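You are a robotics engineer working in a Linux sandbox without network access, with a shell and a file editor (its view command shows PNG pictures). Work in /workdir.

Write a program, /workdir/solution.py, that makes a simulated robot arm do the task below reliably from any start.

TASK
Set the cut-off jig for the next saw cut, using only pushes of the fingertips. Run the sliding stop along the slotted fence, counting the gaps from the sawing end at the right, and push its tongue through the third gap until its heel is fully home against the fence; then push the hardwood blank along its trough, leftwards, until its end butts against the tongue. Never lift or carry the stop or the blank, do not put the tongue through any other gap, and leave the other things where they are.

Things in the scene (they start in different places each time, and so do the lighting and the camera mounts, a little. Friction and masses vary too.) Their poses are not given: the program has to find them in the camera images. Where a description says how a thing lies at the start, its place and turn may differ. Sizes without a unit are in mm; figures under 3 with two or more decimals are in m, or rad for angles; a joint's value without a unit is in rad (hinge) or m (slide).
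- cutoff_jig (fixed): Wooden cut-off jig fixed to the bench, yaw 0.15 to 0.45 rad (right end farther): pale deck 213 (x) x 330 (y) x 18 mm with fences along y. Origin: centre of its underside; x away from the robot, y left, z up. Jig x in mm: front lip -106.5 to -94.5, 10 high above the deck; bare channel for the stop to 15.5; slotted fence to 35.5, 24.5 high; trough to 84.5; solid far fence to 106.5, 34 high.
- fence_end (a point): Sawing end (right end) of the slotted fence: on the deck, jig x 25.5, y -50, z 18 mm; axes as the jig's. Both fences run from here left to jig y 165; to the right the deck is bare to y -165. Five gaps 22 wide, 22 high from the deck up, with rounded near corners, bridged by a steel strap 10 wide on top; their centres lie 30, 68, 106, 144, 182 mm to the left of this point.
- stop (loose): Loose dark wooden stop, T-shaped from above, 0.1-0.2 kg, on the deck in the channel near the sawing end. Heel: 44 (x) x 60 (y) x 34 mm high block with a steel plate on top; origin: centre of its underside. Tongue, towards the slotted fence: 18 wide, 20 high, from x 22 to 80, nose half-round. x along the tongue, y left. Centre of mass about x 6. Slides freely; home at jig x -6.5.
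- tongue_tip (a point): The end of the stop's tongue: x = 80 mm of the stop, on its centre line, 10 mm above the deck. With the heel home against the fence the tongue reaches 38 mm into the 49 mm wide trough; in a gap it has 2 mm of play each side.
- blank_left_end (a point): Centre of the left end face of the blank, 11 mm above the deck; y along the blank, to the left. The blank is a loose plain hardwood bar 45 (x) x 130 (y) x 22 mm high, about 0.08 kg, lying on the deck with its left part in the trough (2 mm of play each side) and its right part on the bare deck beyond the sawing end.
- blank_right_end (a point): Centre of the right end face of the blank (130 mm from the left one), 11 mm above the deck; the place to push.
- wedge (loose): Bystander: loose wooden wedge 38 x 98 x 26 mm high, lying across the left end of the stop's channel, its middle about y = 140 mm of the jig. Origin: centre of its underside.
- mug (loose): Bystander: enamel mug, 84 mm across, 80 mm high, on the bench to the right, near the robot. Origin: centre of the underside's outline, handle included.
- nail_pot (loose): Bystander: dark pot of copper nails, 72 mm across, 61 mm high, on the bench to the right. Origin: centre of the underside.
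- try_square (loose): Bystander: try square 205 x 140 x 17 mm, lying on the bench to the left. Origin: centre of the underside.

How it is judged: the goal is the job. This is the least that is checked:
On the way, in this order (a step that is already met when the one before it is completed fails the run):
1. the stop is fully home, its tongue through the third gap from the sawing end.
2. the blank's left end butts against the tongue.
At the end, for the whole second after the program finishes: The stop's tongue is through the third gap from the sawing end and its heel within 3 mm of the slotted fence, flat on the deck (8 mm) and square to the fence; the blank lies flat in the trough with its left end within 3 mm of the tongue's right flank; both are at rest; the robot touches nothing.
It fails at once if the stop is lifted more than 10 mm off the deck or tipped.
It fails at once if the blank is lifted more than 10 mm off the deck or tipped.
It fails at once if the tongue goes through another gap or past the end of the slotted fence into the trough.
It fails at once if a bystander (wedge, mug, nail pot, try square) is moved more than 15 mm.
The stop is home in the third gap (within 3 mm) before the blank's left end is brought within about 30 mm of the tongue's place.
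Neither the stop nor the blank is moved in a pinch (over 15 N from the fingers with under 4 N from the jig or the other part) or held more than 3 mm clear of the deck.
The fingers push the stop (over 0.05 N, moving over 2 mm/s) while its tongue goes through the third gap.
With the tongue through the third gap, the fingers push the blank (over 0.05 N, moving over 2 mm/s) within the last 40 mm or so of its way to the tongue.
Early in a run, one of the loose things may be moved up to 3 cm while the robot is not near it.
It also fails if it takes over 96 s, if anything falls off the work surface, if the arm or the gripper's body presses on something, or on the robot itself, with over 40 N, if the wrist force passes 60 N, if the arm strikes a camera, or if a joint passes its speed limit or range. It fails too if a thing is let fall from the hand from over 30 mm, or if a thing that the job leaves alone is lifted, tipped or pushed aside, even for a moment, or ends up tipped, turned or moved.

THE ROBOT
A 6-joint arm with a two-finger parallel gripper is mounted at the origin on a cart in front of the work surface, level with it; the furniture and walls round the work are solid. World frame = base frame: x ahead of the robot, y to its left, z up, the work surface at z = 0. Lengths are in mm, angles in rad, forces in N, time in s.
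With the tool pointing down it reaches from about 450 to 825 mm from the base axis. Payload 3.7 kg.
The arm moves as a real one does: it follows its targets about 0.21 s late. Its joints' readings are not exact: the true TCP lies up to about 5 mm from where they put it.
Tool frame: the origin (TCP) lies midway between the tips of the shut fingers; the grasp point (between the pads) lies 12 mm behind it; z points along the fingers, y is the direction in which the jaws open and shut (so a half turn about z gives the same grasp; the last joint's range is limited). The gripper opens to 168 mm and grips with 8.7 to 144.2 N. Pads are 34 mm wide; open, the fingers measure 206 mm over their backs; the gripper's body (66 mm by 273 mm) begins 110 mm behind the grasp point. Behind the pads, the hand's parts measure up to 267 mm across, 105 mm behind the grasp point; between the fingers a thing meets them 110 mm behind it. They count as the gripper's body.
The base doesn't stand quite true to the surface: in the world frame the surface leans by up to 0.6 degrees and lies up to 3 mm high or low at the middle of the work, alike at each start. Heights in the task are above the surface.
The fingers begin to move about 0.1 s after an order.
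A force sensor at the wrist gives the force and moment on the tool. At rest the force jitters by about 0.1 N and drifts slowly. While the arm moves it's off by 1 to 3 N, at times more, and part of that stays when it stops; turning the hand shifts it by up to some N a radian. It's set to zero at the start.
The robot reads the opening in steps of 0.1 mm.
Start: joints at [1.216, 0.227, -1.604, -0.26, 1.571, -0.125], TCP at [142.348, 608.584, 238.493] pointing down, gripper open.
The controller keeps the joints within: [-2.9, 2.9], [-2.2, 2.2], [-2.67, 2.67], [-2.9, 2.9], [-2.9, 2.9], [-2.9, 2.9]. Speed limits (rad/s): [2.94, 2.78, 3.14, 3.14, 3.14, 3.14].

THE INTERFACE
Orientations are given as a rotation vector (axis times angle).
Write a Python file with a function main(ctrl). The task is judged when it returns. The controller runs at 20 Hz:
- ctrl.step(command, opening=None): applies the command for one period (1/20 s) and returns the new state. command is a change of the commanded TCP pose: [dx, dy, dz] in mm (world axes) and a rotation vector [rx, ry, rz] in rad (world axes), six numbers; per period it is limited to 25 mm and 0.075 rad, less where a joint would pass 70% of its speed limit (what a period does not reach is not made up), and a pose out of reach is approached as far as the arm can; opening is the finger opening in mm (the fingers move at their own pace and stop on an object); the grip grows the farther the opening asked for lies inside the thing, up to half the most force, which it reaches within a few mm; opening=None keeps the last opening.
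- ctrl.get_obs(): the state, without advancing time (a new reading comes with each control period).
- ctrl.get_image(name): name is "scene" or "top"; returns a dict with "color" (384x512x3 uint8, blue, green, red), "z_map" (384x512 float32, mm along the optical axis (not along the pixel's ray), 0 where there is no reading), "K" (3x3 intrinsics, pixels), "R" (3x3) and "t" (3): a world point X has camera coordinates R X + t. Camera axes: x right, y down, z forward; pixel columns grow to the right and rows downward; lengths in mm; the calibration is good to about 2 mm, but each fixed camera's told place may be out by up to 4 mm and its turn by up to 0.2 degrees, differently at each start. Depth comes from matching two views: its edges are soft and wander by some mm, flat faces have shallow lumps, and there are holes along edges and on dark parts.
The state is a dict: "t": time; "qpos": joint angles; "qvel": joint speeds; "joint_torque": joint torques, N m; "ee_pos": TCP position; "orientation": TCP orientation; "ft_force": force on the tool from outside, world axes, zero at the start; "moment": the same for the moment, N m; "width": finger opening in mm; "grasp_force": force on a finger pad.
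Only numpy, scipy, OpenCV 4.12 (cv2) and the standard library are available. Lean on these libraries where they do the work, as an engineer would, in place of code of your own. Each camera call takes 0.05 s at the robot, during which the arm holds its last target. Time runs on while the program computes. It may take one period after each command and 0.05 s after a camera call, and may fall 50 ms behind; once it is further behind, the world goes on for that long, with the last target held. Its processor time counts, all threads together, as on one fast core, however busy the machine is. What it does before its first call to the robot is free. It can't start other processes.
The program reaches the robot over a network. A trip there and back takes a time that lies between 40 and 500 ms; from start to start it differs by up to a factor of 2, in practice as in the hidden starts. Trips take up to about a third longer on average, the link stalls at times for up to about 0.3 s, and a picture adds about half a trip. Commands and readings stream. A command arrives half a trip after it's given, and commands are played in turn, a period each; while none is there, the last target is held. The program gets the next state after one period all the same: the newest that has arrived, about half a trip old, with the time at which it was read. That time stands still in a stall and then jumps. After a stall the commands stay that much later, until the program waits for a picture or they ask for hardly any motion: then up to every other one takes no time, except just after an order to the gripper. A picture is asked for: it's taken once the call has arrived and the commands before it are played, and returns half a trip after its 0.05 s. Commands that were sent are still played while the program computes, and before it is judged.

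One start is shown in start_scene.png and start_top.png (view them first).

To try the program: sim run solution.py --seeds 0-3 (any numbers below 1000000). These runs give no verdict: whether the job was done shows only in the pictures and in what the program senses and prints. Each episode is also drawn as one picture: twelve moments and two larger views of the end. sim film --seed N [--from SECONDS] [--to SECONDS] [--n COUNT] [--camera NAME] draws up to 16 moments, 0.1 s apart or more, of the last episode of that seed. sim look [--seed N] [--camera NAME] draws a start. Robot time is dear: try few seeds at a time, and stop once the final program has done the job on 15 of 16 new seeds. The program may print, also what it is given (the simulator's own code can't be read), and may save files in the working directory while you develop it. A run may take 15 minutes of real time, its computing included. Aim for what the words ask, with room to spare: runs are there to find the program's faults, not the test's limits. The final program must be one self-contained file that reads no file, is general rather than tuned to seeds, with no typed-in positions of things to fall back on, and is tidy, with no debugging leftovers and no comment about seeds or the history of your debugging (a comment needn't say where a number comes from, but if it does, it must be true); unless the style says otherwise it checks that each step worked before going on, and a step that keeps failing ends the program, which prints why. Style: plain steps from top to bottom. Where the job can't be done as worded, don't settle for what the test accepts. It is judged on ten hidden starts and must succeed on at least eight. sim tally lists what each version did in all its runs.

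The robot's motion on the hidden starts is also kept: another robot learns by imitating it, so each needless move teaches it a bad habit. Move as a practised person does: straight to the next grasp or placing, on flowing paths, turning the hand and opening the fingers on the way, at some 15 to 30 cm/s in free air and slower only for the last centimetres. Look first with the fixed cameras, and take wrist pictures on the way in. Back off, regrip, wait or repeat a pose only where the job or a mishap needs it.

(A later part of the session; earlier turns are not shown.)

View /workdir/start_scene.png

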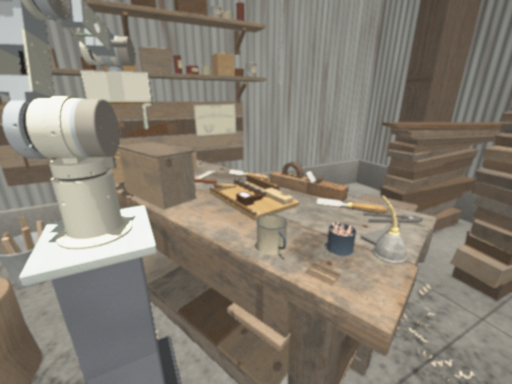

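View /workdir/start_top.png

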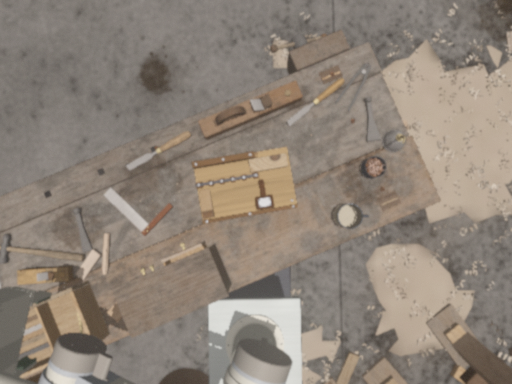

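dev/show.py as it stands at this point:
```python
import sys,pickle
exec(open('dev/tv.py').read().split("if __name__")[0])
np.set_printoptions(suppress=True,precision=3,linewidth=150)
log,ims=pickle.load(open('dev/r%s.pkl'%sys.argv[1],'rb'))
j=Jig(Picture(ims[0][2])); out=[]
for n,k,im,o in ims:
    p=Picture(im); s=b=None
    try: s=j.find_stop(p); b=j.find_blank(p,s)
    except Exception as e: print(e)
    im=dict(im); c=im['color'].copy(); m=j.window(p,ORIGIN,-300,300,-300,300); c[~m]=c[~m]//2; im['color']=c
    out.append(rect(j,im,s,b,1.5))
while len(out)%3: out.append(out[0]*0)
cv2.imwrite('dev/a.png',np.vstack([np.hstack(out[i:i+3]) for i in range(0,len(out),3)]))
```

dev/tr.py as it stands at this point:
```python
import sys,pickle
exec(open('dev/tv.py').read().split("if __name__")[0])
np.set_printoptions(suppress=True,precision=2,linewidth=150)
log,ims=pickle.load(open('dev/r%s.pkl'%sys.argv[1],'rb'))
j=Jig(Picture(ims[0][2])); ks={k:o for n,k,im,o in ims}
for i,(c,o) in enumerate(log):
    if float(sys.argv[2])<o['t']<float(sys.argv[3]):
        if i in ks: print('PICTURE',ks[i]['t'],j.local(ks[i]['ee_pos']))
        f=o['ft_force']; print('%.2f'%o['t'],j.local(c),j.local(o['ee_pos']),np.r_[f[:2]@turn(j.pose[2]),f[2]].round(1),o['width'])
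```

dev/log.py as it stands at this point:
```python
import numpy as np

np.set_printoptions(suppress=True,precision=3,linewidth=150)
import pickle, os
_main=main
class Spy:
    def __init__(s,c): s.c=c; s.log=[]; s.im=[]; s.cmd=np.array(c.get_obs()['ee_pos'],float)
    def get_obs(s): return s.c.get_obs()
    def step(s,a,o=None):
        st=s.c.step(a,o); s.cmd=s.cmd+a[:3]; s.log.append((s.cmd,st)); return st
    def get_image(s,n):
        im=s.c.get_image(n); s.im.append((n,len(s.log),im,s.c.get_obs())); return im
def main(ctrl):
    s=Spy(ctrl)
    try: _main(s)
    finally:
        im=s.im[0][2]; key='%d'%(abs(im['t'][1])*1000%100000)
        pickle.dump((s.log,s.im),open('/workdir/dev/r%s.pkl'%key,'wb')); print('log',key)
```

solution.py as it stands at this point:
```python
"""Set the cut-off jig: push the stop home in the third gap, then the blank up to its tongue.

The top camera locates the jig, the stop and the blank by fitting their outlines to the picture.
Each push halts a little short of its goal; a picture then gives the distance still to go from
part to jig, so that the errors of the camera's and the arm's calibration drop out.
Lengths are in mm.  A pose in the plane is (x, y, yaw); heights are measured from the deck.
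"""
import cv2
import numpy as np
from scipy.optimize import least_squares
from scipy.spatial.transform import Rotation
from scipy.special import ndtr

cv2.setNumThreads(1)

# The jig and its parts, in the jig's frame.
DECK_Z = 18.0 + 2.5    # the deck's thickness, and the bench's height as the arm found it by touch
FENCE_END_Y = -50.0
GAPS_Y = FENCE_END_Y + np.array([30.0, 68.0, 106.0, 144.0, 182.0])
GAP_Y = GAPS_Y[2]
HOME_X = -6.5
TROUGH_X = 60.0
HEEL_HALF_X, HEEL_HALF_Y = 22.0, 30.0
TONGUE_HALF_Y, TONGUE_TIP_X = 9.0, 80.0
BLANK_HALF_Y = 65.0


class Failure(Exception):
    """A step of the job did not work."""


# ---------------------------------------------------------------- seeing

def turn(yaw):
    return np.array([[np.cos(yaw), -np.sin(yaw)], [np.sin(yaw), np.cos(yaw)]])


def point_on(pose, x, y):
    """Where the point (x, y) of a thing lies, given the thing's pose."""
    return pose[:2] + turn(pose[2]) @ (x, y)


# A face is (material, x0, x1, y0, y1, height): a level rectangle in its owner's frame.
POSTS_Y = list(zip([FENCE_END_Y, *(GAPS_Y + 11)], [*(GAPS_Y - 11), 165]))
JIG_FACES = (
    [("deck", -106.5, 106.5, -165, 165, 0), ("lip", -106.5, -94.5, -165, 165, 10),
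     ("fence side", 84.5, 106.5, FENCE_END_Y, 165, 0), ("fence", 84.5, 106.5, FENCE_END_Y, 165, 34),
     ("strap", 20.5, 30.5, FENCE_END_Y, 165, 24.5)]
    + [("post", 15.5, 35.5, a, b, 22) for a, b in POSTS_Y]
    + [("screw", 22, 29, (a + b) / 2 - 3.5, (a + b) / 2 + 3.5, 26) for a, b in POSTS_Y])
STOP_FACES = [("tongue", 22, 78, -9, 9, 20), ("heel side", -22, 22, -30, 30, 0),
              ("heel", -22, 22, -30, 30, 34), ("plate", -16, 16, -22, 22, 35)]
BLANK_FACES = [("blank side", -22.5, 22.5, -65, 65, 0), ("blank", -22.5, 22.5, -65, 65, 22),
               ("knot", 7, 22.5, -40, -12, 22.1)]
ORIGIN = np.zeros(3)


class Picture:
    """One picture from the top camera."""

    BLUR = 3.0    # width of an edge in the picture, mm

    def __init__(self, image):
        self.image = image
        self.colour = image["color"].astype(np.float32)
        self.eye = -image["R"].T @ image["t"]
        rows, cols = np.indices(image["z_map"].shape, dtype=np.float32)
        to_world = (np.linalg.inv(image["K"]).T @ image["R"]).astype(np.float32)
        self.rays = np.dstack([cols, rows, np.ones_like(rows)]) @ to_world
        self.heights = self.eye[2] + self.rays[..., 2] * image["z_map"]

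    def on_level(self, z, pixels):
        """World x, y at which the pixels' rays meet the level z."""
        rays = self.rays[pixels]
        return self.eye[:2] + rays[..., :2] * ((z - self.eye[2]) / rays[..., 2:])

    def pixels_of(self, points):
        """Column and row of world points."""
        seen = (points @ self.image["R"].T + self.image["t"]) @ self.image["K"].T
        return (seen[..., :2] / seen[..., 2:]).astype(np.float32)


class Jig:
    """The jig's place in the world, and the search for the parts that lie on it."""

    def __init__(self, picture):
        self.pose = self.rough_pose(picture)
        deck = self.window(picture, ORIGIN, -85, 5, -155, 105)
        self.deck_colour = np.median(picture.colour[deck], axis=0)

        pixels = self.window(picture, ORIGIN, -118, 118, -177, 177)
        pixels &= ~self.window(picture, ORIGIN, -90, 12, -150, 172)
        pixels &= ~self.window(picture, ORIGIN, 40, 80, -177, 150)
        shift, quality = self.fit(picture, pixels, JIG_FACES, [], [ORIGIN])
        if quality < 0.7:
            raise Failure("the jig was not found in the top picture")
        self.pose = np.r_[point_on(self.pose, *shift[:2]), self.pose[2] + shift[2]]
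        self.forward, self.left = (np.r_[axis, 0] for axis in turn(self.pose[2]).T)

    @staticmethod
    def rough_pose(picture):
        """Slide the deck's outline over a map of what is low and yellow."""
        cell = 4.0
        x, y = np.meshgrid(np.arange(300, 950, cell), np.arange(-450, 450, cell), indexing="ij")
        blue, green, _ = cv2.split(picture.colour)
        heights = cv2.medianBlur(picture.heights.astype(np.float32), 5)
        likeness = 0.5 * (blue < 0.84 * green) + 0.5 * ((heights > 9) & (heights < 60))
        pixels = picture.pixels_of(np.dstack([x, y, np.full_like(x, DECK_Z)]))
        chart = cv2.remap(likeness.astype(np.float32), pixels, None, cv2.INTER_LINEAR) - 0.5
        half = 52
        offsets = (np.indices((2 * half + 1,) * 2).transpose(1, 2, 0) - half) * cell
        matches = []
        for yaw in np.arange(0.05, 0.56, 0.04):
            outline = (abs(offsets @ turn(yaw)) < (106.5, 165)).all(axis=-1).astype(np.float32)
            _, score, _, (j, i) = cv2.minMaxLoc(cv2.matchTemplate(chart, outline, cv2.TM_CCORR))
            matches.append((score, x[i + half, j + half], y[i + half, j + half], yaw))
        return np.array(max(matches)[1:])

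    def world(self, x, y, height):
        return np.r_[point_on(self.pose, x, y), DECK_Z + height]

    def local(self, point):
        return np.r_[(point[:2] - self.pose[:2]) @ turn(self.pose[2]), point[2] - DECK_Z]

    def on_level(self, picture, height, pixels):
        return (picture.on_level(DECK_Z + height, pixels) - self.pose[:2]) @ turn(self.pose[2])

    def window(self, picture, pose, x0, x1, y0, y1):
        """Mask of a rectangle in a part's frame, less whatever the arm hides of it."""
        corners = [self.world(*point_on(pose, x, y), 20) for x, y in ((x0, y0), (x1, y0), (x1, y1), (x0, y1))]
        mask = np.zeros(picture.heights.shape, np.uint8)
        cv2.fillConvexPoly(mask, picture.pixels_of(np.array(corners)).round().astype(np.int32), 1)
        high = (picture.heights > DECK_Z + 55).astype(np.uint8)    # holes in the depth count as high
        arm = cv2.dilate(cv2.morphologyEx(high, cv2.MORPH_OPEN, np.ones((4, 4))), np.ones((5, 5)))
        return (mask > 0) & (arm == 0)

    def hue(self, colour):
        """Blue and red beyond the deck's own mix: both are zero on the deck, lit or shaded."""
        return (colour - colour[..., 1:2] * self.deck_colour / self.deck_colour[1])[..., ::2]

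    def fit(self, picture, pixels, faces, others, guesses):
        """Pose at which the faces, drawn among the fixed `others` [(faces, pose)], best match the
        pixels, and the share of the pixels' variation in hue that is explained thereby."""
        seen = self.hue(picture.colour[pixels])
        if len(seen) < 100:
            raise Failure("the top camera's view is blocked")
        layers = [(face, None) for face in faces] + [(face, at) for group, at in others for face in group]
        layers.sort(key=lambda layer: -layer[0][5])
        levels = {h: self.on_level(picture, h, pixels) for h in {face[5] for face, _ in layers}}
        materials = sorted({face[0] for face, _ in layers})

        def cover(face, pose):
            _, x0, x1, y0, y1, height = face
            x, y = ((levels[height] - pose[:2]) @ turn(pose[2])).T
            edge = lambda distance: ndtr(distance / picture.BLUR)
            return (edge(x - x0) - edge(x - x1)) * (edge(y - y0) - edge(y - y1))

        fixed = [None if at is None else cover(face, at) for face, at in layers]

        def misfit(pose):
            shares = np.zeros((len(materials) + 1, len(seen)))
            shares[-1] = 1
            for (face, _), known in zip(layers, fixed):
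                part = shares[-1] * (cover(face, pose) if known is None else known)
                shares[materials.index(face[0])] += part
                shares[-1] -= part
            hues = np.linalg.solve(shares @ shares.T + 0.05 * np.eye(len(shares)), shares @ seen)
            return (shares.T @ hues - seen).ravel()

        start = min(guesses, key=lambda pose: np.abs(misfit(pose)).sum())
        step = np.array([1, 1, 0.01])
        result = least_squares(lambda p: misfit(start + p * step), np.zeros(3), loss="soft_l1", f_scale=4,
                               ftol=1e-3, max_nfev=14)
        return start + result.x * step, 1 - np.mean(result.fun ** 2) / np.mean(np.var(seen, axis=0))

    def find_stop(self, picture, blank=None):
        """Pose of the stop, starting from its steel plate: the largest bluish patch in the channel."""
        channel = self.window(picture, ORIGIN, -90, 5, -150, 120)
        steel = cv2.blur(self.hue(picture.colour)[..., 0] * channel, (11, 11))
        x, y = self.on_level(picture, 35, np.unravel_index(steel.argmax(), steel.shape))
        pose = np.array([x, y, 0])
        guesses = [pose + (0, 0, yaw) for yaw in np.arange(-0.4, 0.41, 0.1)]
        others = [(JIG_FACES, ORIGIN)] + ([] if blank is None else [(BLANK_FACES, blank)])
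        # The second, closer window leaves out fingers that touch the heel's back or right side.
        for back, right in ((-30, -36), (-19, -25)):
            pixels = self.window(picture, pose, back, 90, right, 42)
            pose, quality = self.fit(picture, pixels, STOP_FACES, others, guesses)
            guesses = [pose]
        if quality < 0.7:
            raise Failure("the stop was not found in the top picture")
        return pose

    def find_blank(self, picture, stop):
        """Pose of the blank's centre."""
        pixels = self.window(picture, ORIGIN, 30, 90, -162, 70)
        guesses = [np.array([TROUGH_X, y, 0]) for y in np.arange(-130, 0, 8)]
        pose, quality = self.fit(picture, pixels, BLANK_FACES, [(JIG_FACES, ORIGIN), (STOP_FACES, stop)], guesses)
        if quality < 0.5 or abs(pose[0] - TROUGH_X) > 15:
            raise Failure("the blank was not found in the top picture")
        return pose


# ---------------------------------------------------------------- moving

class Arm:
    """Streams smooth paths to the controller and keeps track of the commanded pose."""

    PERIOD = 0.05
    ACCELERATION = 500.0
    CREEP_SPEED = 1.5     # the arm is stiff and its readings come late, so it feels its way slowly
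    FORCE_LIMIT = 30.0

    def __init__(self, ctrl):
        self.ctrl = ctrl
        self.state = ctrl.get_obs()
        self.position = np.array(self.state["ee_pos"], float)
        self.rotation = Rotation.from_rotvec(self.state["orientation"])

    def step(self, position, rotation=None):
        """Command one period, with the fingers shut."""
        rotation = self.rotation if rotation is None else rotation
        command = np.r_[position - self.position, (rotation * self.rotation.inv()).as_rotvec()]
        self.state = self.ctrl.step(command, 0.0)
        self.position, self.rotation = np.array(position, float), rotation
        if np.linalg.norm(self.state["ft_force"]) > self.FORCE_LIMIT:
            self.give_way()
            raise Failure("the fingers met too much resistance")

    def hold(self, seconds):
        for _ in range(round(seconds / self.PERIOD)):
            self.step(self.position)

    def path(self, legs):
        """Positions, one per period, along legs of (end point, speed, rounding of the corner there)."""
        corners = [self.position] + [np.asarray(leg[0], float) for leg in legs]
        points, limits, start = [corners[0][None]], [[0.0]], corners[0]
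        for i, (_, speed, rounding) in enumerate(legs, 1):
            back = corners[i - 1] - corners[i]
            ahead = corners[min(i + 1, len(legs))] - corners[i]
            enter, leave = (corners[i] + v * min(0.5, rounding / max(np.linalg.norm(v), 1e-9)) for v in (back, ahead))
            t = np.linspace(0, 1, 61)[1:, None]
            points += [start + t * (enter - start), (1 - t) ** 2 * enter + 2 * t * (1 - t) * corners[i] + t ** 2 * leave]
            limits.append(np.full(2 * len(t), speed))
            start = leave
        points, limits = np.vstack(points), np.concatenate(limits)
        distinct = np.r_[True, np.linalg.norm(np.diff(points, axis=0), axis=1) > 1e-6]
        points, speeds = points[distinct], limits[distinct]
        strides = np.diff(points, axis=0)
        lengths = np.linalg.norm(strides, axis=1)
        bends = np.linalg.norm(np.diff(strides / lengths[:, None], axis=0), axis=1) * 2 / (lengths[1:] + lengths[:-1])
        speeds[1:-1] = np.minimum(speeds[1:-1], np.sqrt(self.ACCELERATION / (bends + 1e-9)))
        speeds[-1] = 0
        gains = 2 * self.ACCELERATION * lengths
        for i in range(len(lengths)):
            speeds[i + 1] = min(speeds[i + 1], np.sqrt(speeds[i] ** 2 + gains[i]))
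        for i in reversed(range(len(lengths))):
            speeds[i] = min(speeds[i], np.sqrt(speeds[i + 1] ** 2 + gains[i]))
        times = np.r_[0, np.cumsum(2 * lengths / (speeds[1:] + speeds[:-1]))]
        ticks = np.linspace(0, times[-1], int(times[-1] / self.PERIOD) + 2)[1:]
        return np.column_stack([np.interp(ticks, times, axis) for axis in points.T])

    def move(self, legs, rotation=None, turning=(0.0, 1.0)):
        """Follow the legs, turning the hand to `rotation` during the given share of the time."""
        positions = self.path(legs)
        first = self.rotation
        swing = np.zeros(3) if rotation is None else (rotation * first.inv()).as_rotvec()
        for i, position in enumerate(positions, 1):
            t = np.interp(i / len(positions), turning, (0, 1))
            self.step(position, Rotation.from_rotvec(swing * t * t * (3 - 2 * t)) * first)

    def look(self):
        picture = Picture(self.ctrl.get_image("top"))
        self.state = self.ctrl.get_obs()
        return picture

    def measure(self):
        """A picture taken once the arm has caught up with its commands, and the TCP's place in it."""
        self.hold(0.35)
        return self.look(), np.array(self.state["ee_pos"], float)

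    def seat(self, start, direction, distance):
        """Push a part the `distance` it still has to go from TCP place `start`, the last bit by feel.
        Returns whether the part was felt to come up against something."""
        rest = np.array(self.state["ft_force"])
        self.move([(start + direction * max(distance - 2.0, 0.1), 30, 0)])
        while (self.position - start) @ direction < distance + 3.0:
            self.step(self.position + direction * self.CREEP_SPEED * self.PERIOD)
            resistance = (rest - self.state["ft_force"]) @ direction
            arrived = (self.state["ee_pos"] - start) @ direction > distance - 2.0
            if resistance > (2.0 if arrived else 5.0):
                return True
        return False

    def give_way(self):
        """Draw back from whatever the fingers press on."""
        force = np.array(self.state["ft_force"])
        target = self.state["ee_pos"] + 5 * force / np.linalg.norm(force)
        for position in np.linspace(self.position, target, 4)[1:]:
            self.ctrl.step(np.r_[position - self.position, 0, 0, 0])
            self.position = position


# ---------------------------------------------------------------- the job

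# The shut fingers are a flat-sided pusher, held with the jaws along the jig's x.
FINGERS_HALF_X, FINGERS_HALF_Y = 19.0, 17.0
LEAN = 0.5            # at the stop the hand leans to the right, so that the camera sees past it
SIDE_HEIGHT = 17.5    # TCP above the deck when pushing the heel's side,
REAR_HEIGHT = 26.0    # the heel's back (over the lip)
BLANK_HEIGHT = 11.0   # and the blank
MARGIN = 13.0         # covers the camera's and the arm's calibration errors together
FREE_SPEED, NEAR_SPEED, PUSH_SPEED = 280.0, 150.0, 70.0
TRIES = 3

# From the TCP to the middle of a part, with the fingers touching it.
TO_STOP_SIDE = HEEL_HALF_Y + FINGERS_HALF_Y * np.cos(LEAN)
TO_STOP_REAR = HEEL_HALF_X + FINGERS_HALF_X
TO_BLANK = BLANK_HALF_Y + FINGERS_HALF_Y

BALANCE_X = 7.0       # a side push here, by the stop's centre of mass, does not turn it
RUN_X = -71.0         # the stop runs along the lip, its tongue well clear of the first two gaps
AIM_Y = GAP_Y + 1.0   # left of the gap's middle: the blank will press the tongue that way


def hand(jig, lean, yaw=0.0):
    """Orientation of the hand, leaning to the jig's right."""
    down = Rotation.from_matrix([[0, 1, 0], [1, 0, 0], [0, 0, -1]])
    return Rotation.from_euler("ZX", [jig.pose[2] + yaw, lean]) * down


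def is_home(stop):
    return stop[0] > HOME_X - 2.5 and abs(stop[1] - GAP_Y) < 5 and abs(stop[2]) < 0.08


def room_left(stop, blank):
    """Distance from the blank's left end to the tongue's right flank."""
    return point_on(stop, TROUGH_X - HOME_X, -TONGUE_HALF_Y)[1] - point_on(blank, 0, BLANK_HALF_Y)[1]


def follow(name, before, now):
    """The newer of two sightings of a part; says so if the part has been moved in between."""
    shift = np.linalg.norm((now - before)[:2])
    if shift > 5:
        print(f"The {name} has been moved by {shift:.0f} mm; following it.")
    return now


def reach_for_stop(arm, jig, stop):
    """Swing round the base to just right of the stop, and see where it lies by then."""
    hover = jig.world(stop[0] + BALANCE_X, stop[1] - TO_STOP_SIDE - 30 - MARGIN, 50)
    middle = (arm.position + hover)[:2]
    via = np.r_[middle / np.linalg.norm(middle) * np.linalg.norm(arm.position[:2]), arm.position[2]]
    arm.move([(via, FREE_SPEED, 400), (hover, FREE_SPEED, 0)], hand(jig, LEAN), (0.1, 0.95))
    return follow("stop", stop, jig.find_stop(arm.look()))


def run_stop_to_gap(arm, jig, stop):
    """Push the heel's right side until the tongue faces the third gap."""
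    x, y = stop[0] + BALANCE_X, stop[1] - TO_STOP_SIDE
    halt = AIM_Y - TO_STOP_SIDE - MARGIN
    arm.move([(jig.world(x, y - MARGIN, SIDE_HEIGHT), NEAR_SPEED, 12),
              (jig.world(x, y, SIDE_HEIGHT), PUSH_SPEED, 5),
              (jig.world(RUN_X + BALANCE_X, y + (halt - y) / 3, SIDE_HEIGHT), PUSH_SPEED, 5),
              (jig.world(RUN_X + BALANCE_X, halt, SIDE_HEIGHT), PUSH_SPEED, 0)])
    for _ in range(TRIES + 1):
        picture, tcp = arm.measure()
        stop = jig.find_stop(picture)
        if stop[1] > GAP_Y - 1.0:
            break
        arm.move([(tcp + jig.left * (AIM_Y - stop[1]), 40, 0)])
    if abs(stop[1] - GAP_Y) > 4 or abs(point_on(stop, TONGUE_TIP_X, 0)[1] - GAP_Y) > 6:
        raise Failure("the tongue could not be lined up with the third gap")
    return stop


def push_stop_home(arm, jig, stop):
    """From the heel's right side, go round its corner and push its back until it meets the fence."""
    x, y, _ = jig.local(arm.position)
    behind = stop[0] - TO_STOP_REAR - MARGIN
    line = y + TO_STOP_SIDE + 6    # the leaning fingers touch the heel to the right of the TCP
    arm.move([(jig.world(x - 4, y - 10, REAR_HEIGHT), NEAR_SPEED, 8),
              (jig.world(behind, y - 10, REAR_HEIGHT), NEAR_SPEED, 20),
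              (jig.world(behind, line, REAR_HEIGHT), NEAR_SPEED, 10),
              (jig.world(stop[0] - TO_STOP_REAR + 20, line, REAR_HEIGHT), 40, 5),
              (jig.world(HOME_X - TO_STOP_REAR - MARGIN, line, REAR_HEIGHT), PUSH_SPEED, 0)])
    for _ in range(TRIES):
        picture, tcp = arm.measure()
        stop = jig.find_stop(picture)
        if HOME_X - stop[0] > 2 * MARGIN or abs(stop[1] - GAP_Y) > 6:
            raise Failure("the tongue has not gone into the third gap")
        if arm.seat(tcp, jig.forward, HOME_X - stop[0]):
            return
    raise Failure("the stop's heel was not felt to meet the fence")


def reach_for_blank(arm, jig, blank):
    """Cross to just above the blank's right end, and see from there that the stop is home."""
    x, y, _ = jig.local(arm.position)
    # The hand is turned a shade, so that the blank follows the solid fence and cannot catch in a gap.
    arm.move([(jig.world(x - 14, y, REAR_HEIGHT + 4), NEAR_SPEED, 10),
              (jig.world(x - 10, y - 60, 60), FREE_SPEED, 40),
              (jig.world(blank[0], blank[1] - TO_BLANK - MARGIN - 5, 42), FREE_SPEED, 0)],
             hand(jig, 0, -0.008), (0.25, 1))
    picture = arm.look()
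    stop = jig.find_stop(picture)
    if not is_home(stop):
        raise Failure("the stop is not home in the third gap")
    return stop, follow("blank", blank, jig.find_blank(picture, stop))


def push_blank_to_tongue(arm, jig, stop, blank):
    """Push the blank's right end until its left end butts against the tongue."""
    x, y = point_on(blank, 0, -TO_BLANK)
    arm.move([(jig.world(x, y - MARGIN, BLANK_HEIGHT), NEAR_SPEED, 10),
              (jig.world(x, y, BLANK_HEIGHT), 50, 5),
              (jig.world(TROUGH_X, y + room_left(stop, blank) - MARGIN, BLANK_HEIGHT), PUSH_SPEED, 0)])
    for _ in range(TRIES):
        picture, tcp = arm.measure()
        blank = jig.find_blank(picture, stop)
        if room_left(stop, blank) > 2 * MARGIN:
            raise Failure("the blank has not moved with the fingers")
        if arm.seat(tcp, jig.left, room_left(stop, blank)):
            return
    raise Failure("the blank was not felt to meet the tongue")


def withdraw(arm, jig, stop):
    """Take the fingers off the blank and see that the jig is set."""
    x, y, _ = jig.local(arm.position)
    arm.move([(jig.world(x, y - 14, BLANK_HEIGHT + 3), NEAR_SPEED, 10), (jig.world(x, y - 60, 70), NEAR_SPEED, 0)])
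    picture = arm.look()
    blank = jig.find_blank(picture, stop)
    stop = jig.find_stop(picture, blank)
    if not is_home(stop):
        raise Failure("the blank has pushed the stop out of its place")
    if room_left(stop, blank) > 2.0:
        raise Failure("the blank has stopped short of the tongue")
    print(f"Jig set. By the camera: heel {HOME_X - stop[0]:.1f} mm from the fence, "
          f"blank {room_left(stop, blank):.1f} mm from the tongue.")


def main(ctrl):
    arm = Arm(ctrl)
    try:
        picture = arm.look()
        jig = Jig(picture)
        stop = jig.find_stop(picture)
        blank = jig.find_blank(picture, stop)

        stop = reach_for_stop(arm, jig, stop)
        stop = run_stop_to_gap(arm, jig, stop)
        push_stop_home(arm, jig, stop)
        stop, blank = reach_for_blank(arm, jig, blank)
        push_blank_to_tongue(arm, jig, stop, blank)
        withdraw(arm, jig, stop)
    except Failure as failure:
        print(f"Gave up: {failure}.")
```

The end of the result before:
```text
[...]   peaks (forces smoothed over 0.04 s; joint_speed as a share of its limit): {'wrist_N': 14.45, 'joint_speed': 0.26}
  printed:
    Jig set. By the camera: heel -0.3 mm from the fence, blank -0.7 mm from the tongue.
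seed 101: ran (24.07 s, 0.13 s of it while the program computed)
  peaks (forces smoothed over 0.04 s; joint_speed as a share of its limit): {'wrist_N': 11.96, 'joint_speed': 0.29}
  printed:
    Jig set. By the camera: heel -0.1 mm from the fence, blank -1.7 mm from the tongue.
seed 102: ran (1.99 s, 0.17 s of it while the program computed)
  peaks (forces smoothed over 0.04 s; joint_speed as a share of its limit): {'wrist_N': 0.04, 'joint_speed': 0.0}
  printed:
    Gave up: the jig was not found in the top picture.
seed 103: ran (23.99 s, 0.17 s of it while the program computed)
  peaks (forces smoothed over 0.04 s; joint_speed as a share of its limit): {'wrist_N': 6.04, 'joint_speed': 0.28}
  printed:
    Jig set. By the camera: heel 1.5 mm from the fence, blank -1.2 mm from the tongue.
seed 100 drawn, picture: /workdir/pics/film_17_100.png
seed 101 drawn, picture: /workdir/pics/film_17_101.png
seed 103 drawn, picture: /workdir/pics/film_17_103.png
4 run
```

```bash
cd /workdir; cat solution.py dev/log.py > dev/run.py; sim run dev/run.py --seeds 102,103
```

```text
seed 102: ran (1.99 s, 0.17 s of it while the program computed)
  peaks (forces smoothed over 0.04 s; joint_speed as a share of its limit): {'wrist_N': 0.04, 'joint_speed': 0.0}
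  printed:
    Gave up: the jig was not found in the top picture.
    log 30203
seed 103: ran (24.17 s, 0.23 s of it while the program computed)
  peaks (forces smoothed over 0.04 s; joint_speed as a share of its limit): {'wrist_N': 6.01, 'joint_speed': 0.28}
  printed:
    Jig set. By the camera: heel 1.5 mm from the fence, blank -1.0 mm from the tongue.
    log 49257
seed 103 drawn, picture: /workdir/pics/film_19_103.png
2 run
```

```bash
cd /workdir; cat > dev/tv2.py <<'E'
import pickle,sys
src=open('solution.py').read().replace("        return start + result.x * step, 1 -","        if VERB: print('   fit',start+result.x*step,1-np.mean(result.fun**2)/np.mean(np.var(seen,axis=0)),len(seen),result.nfev)\n        return start + result.x * step, 1 -")
VERB=True
exec(src); np.set_printoptions(suppress=True,precision=3,linewidth=150)
t=open('dev/tv.py').read(); exec(t[t.index('def rect'):t.index('if __name__')])
E
sed -i "s#^exec(open('dev/tv.py.*#exec(open('dev/tv2.py').read())#" dev/show.py dev/tr.py
cat > dev/j.py <<'E'
exec(open('dev/tv2.py').read())
im=pickle.load(open('dev/r30203.pkl','rb'))[1][0][2]; p=Picture(im); print(Jig.rough_pose(p))
try: Jig(p)
except Exception as e: print(e)
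b,g,r=cv2.split(p.colour)
h=cv2.medianBlur(p.heights.astype(np.float32),5)
cv2.imwrite('dev/b.png',np.hstack([im['color'],np.dstack([(b<.84*g)*255]*3),np.dstack([((h>9)&(h<60))*255]*3)]).astype(np.uint8))
E
python3 dev/j.py; python3 dev/show.py 49257; python3 dev/tr.py 49257 19.5 22.5
```

View /workdir/dev/b.png

View /workdir/dev/a.png

```text
[ 508.   -122.      0.29]
   fit [-25.421   1.417  -0.049] 0.585176838270665 3075 11
the jig was not found in the top picture
   fit [-8.096  2.89   0.001] 0.7135538652525084 3153 7
   fit [-69.586 -59.013   0.009] 0.9836628185496352 841 4
   fit [-69.581 -59.116   0.012] 0.9856380291529697 663 3
   fit [ 58.569 -75.423  -0.011] 0.8668005068727159 1226 4
   fit [-69.587 -59.021   0.006] 0.9819267052593413 841 4
   fit [-69.597 -59.106   0.009] 0.9834334786844369 663 3
   fit [ 58.665 -75.426  -0.009] 0.8671976692059895 1226 4
   fit [-70.866  52.179   0.011] 0.9188432907011963 854 4
   fit [-70.855  52.063   0.013] 0.9855755190216945 674 3
   fit [ 62.304 -75.188   0.046] 0.8047505492356241 558 5
   fit [-70.91   58.211   0.006] 0.9317605138686476 854 4
   fit [-70.897  58.076   0.007] 0.9845006144283353 674 3
   fit [ 62.314 -74.746   0.043] 0.8190275418449047 523 5
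   fit [-16.586  58.381  -0.024] 0.8836567310932647 694 5
   fit [-16.653  58.26   -0.022] 0.9688191960026384 623 3
   fit [ 88.135 -88.093  -0.63 ] 0.820194016747064 340 12
the blank was not found in the top picture
   fit [-7.55  57.923 -0.018] 0.9678739736594757 854 4
   fit [-7.535 57.947 -0.02 ] 0.9712323795017056 669 2
   fit [ 58.233 -75.329  -0.023] 0.9053044442470555 1052 5
   fit [-7.479 57.857 -0.009] 0.9057313868607563 786 4
   fit [-7.463 57.853 -0.01 ] 0.938707912094378 657 2
   fit [ 59.31  -20.225   0.016] 0.8942890128967538 652 4
   fit [-8.    56.236  0.055] 0.8781388686239315 854 5
   fit [-7.974 56.274  0.055] 0.9197725106636376 662 2
   fit [ 59.295 -15.424   0.011] 0.8962925397517173 939 4
   fit [-8.1   2.89  0.  ] 0.7135538652525084 3153 7
19.54 [  59.93 -110.06   11.34] [  60.04 -110.62   11.86] [-0.2 -0.1  0.2] 0.438
19.57 [  59.93 -109.99   11.34] [  60.05 -110.55   11.85] [-0.3 -0.1  0.3] 0.438
19.65 [  59.93 -109.91   11.34] [  60.06 -110.43   11.85] [-0.1 -0.   0.1] 0.438
19.70 [  59.93 -109.84   11.34] [  60.06 -110.35   11.85] [ 0.1 -0.   0.1] 0.438
19.73 [  59.93 -109.76   11.34] [  60.06 -110.3    11.85] [-0.  0. -0.] 0.438
19.78 [  59.93 -109.69   11.34] [  60.06 -110.23   11.85] [ 0.1 -0.1  0. ] 0.438
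19.85 [  59.93 -109.61   11.34] [  60.06 -110.12   11.85] [ 0.1 -0.1  0.2] 0.438
19.90 [  59.93 -109.54   11.34] [  60.06 -110.05   11.85] [ 0.1 -0.1  0.1] 0.438
19.94 [  59.93 -109.46   11.34] [  60.07 -109.98   11.85] [0.1 0.  0. ] 0.438
20.00 [  59.93 -109.39   11.34] [  60.07 -109.9    11.85] [0. 0. 0.] 0.438
20.05 [  59.93 -109.31   11.34] [  60.07 -109.82   11.85] [-0.1 -0.  -0. ] 0.438
20.09 [  59.93 -109.24   11.34] [  60.07 -109.76   11.85] [ 0.1 -0.1 -0. ] 0.438
20.14 [  59.93 -109.16   11.34] [  60.07 -109.68   11.85] [-0.  -0.1 -0.1] 0.438
20.20 [  59.93 -109.09   11.34] [  60.07 -109.6    11.85] [-0.1 -0.3 -0. ] 0.438
20.25 [  59.93 -109.01   11.34] [  60.06 -109.53   11.85] [-0.1 -0.4 -0.2] 0.438
20.29 [  59.93 -108.94   11.34] [  60.06 -109.48   11.85] [-0.2 -0.4 -0.2] 0.438
20.35 [  59.93 -108.86   11.34] [  60.05 -109.39   11.85] [-0.2 -0.3 -0.2] 0.438
20.39 [  59.93 -108.79   11.34] [  60.05 -109.32   11.85] [-0.1 -0.4  0. ] 0.438
20.46 [  59.93 -108.71   11.34] [  60.05 -109.23   11.85] [-0.2 -0.5 -0. ] 0.438
20.50 [  59.93 -108.64   11.34] [  60.05 -109.17   11.85] [-0.3 -0.4 -0. ] 0.438
20.54 [  59.93 -108.56   11.34] [  60.05 -109.1    11.85] [-0.4 -0.4 -0.1] 0.438
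20.59 [  59.93 -108.49   11.34] [  60.05 -109.03   11.85] [-0.3 -0.6 -0.1] 0.438
20.63 [  59.93 -108.41   11.34] [  60.05 -108.97   11.85] [-0.4 -0.6 -0.1] 0.438
20.68 [  59.93 -108.34   11.34] [  60.04 -108.9    11.85] [-0.7 -0.7  0. ] 0.438
20.75 [  59.93 -108.26   11.34] [  60.03 -108.8    11.85] [-0.6 -0.7 -0.1] 0.438
20.80 [  59.93 -108.19   11.34] [  60.04 -108.73   11.85] [-0.5 -0.7 -0.1] 0.438
20.84 [  59.93 -108.11   11.34] [  60.05 -108.68   11.86] [-0.5 -1.  -0.4] 0.438
20.88 [  59.93 -108.04   11.34] [  60.04 -108.61   11.85] [-0.5 -0.8 -0.4] 0.438
20.94 [  59.93 -107.96   11.34] [  60.05 -108.52   11.86] [-0.4 -0.9 -0.3] 0.438
21.00 [  59.93 -107.89   11.34] [  60.06 -108.42   11.86] [-0.3 -0.9 -0.4] 0.438
21.05 [  59.93 -107.81   11.34] [  60.07 -108.34   11.86] [-0.4 -0.9 -0.4] 0.438
21.09 [  59.93 -107.74   11.34] [  60.07 -108.27   11.86] [-0.1 -0.7 -0.3] 0.438
21.15 [  59.93 -107.66   11.34] [  60.08 -108.18   11.86] [-0.2 -0.7 -0.3] 0.438
21.20 [  59.93 -107.59   11.34] [  60.08 -108.11   11.86] [-0.1 -0.9 -0.4] 0.438
21.25 [  59.93 -107.51   11.34] [  60.08 -108.04   11.87] [ 0.  -1.  -0.5] 0.438
21.30 [  59.93 -107.44   11.34] [  60.09 -107.97   11.88] [-0.  -1.2 -0.4] 0.438
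21.35 [  59.93 -107.36   11.34] [  60.1  -107.94   11.91] [-0.1 -1.8 -0.5] 0.438
21.40 [  59.93 -107.29   11.34] [  60.11 -107.92   11.94] [-0.2 -2.2 -0.7] 0.438
21.44 [  59.93 -107.89   11.45] [  60.11 -107.9    11.97] [-0.1 -2.6 -0.6] 0.438
21.50 [  59.93 -109.67   11.79] [  60.11 -107.88   12.02] [-0.1 -3.1 -0.6] 0.438
21.55 [  59.93 -112.65   12.36] [  60.11 -107.86   12.05] [ 0.  -3.6 -0.6] 0.438
21.60 [  59.93 -116.72   13.33] [  60.11 -107.84   12.09] [-0.2 -4.2 -0.7] 0.438
21.62 [  59.93 -121.04   15.54] [  60.1  -107.83   12.1 ] [-0.1 -4.4 -0.4] 0.438
21.70 [  59.93 -125.47   19.29] [  60.08 -107.81   12.15] [ 0.2 -5.3 -0.6] 0.438
21.75 [  59.93 -130.01   24.61] [  60.09 -107.8    12.18] [ 0.3 -5.2 -0.5] 0.438
21.80 [  59.93 -134.7    30.32] [  60.08 -107.8    12.18] [ 0.2 -5.2 -0.5] 0.438
21.85 [  59.93 -139.38   36.03] [  60.16 -107.91   12.27] [-0.8 -1.1 -0.8] 0.438
21.90 [  59.93 -144.07   41.73] [  60.4  -108.44   12.48] [ 0.2  1.6 -0.9] 0.438
21.95 [  59.93 -148.76   47.44] [  60.71 -110.32   13.1 ] [ 0.2  1.6 -0.7] 0.438
22.00 [  59.93 -153.44   53.14] [  60.82 -113.39   14.14] [ 0.9  1.4 -0.8] 0.438
22.04 [  59.93 -157.67   58.29] [  60.7  -116.43   15.39] [ 0.5  1.4 -1.5] 0.438
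22.10 [  59.93 -161.13   62.5 ] [  60.33 -121.17   18.13] [ 0.1  0.9 -0.7] 0.438
22.15 [  59.93 -163.82   65.78] [  60.03 -125.54   21.45] [-0.1  1.  -0.8] 0.438
22.19 [  59.93 -165.74   68.11] [  59.89 -129.37   25.03] [-0.7  0.7 -0.8] 0.438
22.25 [  59.93 -166.79   69.39] [  59.93 -134.91   31.  ] [-1.4  1.8 -0.5] 0.438
22.30 [  59.93 -167.29   70.  ] [  60.06 -139.73   36.62] [-0.3  1.  -0.3] 0.438
```

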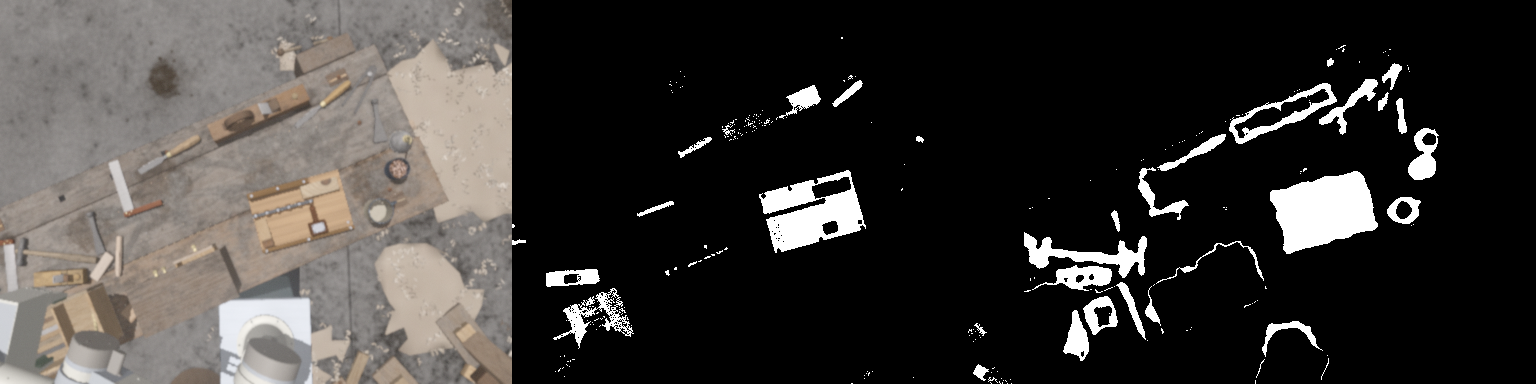

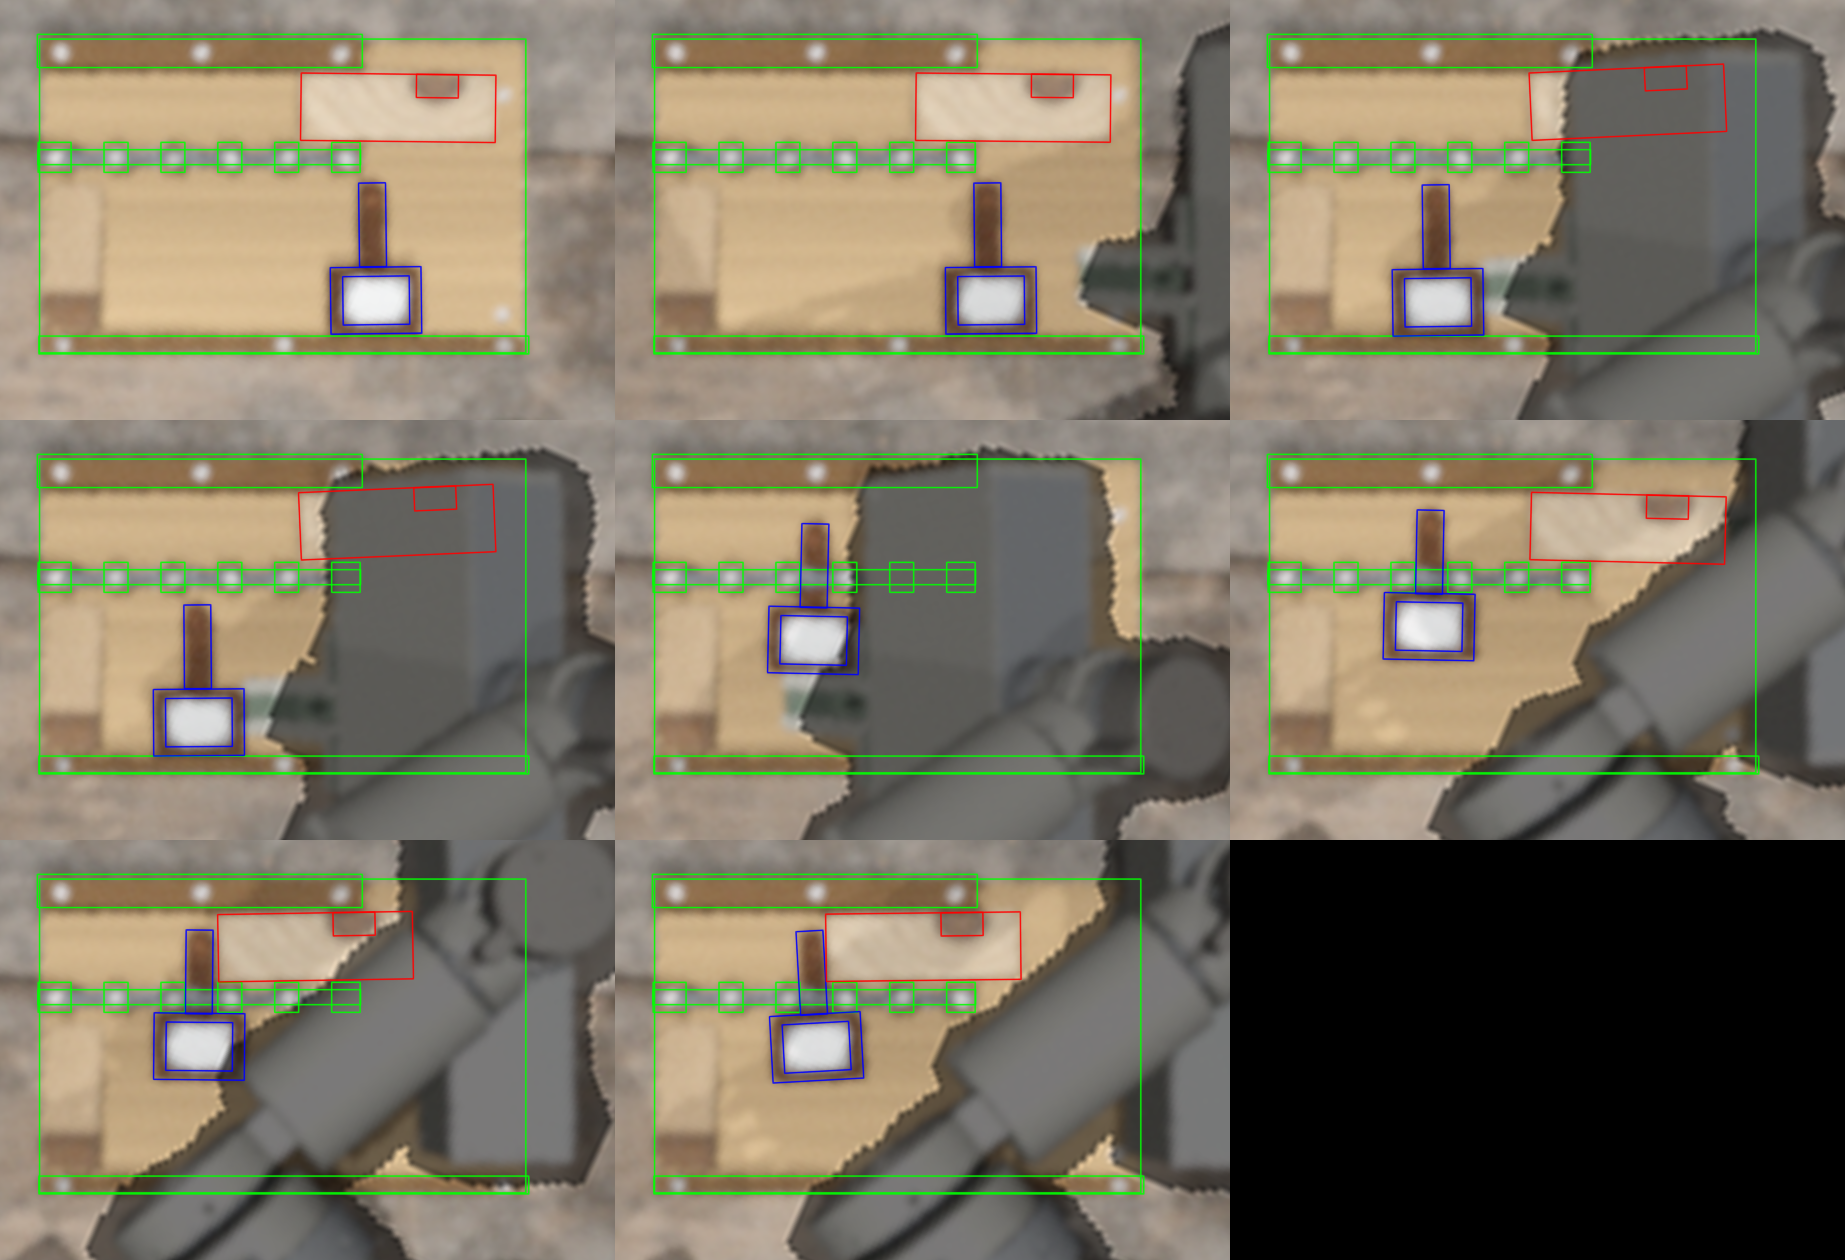

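```bash
cd /workdir; python3 - <<'E'
s=open('solution.py').read()
s=s.replace("np.arange(300, 950, cell), np.arange(-450, 450, cell)","np.arange(100, 1050, cell), np.arange(-600, 600, cell)")
a=s.index("        deck = self.window(picture, ORIGIN, -85"); b=s.index("        self.forward, self.left")
s=s[:a]+'''        deck = self.window(picture, ORIGIN, -85, 5, -155, 105)
        self.deck_colour = np.median(picture.colour[deck], axis=0)

        # Fit the outline and the fences, leaving out where the loose parts lie.
        pixels = self.window(picture, ORIGIN, -118, 118, -177, 177)
        pixels &= ~self.window(picture, ORIGIN, -90, 12, -150, 172)
        pixels &= ~self.window(picture, ORIGIN, 40, 80, -177, 150)
        shift, quality = self.fit(picture, pixels, JIG_FACES, [], [ORIGIN])
        if quality < 0.55 or np.linalg.norm(shift[:2]) > 12:
            raise Failure("the jig was not found in the top picture")
        self.pose = np.r_[point_on(self.pose, *shift[:2]), self.pose[2] + shift[2]]
'''+s[b:]
s=s.replace('''    def seat(self, start, direction, distance):''','''    def seat(self, start, direction, distance, drift=0.0):''')
s=s.replace('''        Returns whether the part was felt''','''        `drift` shifts the fingers sideways on the way.  Returns whether the part was felt''').replace(" to come up against something."," to butt.")
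s=s.replace("(start + direction * max(distance - 2.0, 0.1), 30, 0)","(start + drift + direction * max(distance - 2.0, 0.1), 30, 0)")
s=s.replace('''        if arm.seat(tcp, jig.forward, HOME_X - stop[0]):''','''        # The tongue is eased against the gap's left post, so that the blank finds no play to turn it in.
        if arm.seat(tcp, jig.forward, HOME_X - stop[0], drift=1.3 * jig.left):''')
s=s.replace('''mm from the fence, "''','''mm from the fence and {stop[2]:.3f} rad off square, "''')
open('solution.py','w').write(s)
E
cat > dev/j.py <<'E'
exec(open('dev/tv2.py').read())
import glob,time
for f in sorted(glob.glob('dev/r*.pkl')):
    log,ims=pickle.load(open(f,'rb')); p=Picture(ims[0][2]); t=time.process_time(); j=Jig(p); t=time.process_time()-t
    q=np.array([o['qpos'] for c,o in log]+[np.zeros(6)]); r=min([np.hypot(*c[:2]) for c,o in log]+[999])
    print(f,j.pose,round(t,2),'rmin',round(r),q.min(0))
E
OMP_NUM_THREADS=1 python3 dev/j.py
```

```text
   fit [-2.329  2.724 -0.013] 0.8124862789783633 3291 5
dev/r14632.pkl [548.718   9.44    0.437] 0.08 rmin 415 [-0.537  0.    -2.214 -0.987  0.    -2.604]
   fit [-0.9   -0.154  0.015] 0.7949166667164176 3043 5
dev/r24483.pkl [503.166 -80.372   0.265] 0.07 rmin 372 [-0.732 -0.01  -2.335 -0.891  0.    -2.626]
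   fit [-1.306  0.772  0.001] 0.8007415000464548 3151 4
dev/r25940.pkl [570.514  28.307   0.331] 0.07 rmin 435 [-0.524  0.    -2.253 -0.803  0.    -2.49 ]
   fit [-4.461 -0.218  0.009] 0.7909561354696961 2959 7
dev/r29075.pkl [583.64   19.031   0.179] 0.09 rmin 453 [-0.542  0.    -2.291 -0.792  0.    -2.358]
   fit [-0.094 -1.006 -0.01 ] 0.7793881352769715 3136 4
dev/r30203.pkl [ 460.157 -132.998    0.24 ] 0.06 rmin 999 [0. 0. 0. 0. 0. 0.]
   fit [-2.285  2.401  0.024] 0.7598428923439782 3012 6
dev/r35233.pkl [553.265 -18.128   0.234] 0.08 rmin 419 [-0.627  0.    -2.304 -0.83   0.    -2.496]
   fit [-2.031  1.738  0.024] 0.7761377306631768 3296 6
dev/r45102.pkl [505.76  -70.54    0.154] 0.08 rmin 377 [-0.738 -0.05  -2.413 -1.074  0.    -2.525]
   fit [-2.001 -2.14   0.001] 0.7724809869174237 3063 5
dev/r49257.pkl [ 499.018 -122.76     0.411] 0.07 rmin 387 [-0.753  0.    -2.158 -0.854  0.    -2.781]
   fit [-4.812 -0.243  0.002] 0.7853308348882362 3171 6
dev/r52223.pkl [ 547.298 -105.054    0.172] 0.08 rmin 422 [-0.753  0.    -2.225 -0.81   0.    -2.559]
```

```bash
cd /workdir; python3 - <<'E'
s=open('solution.py').read()
s=s.replace('''    """Orientation of the hand, leaning to the jig's right."""
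    down = Rotation.from_matrix([[0, 1, 0], [1, 0, 0], [0, 0, -1]])''','''    """Orientation of the hand, leaning to the jig's right, with the last joint in mid-range."""
    down = Rotation.from_matrix([[0, -1, 0], [-1, 0, 0], [0, 0, -1]])''')
s=s.replace("hand(jig, LEAN), (0.1, 0.95))","hand(jig, LEAN))")
open('solution.py','w').write(s)
E
cat solution.py dev/log.py > dev/run.py; sim run dev/run.py --seeds 102,103
cat > dev/k.py <<'E'
exec(open('dev/tv2.py').read()); VERB=False
for key in sys.argv[1:]:
    log,ims=pickle.load(open('dev/r%s.pkl'%key,'rb')); P=[Picture(i[2]) for i in ims]; j=Jig(P[0])
    q=np.array([o['qpos'] for c,o in log]); print(key,j.pose,q.min(0),q.max(0))
    for p,i in zip(P,ims):
        o=i[3]; print('  %.1f'%o['t'],j.find_stop(p),j.local(o['ee_pos']),(o['ee_pos']-log[i[1]-1][0]).round(1),(Rotation.from_rotvec(o['orientation'])*hand(j,LEAN).inv()).as_rotvec())
E
python3 dev/k.py 30203 49257
```

```text
seed 102: ran (24.41 s, 0.26 s of it while the program computed)
  peaks (forces smoothed over 0.04 s; joint_speed as a share of its limit): {'wrist_N': 7.03, 'joint_speed': 0.2}
  printed:
    Jig set. By the camera: heel 0.3 mm from the fence and 0.013 rad off square, blank -0.2 mm from the tongue.
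    log 30203
seed 103: ran (25.34 s, 0.15 s of it while the program computed)
  peaks (forces smoothed over 0.04 s; joint_speed as a share of its limit): {'wrist_N': 7.38, 'joint_speed': 0.19}
  printed:
    Gave up: the blank was not felt to meet the tongue.
    log 49257
seed 102 drawn, picture: /workdir/pics/film_21_102.png
seed 103 drawn, picture: /workdir/pics/film_21_103.png
2 run
30203 [ 460.157 -132.998    0.24 ] [-0.856 -0.022 -2.352 -0.931  1.568 -0.16 ] [ 1.216  0.568 -1.604 -0.039  1.875  0.825]
  0.4 [-68.732 -41.66    0.012] [-132.541  795.706  217.488] [-414.4  883.7  147.5] [ 0.004 -0.681  2.599]
  5.5 [-68.708 -41.704   0.012] [ -60.486 -127.587   51.327] [0.7 2.2 1.3] [-0.001 -0.002  0.003]
  8.3 [-70.942  46.957   0.009] [-63.958  -0.928  17.895] [0.  0.  0.4] [-0.001  0.    -0.   ]
  9.6 [-70.877  57.564   0.007] [-63.827   9.194  18.382] [0.1 0.1 0.5] [-0.001 -0.    -0.   ]
  13.1 [-16.676  58.564  -0.019] [-60.546  59.983  26.735] [-0.  -0.1  0.7] [-0.001 -0.001 -0.   ]
  16.8 [-6.677 58.336 -0.021] [  60.02  -182.085   42.334] [-2.   1.4  0.3] [-0.481 -0.115 -0.008]
  19.3 [-6.666 58.334 -0.02 ] [  59.956 -112.152   11.365] [-0.  -0.1  0.4] [-0.487 -0.117 -0.008]
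  22.9 [-6.782 57.407  0.037] [  60.032 -159.918   68.852] [-0.2  1.3 -1.1] [-0.487 -0.117 -0.008]
49257 [ 499.018 -122.76     0.411] [-0.753  0.097 -2.162 -0.858  1.569 -0.179] [ 1.216  0.647 -1.379  0.042  1.834  0.725]
  0.3 [-69.144 -59.103   0.011] [-34.85  812.795 217.485] [-454.8  805.7  204.4] [ 0.059 -0.651  2.435]
  5.3 [-69.148 -59.106   0.012] [ -60.064 -143.309   51.645] [0.4 4.2 1.6] [-0.    -0.002  0.006]
  8.3 [-70.977  51.844   0.012] [-63.881  -1.238  17.898] [ 0.2 -0.2  0.4] [-0.001 -0.    -0.   ]
  9.3 [-70.97   57.856   0.017] [-63.7     3.983  18.45 ] [0.1 0.1 0.6] [-0.001 -0.     0.   ]
  12.6 [-16.451  58.408  -0.032] [-60.559  54.761  26.704] [-0.  -0.1  0.7] [-0.001 -0.001 -0.   ]
  16.0 [-7.584 58.779 -0.044] [  56.348 -172.012   41.534] [-3.8  2.1 -0.5] [-0.449 -0.192 -0.007]
  18.1 [-7.519 58.637 -0.033] [  59.907 -113.297   11.309] [-0.  -0.2  0.3] [-0.46  -0.198 -0.008]
  22.3 [-7.551 56.717  0.047] [  60.011 -107.938   12.192] [ 0.3 -0.4  0.9] [-0.461 -0.199 -0.008]
  23.5 [-7.526 56.702  0.047] [  60.081 -107.917   13.101] [ 0.3 -0.5  0.9] [-0.462 -0.199 -0.008]
```

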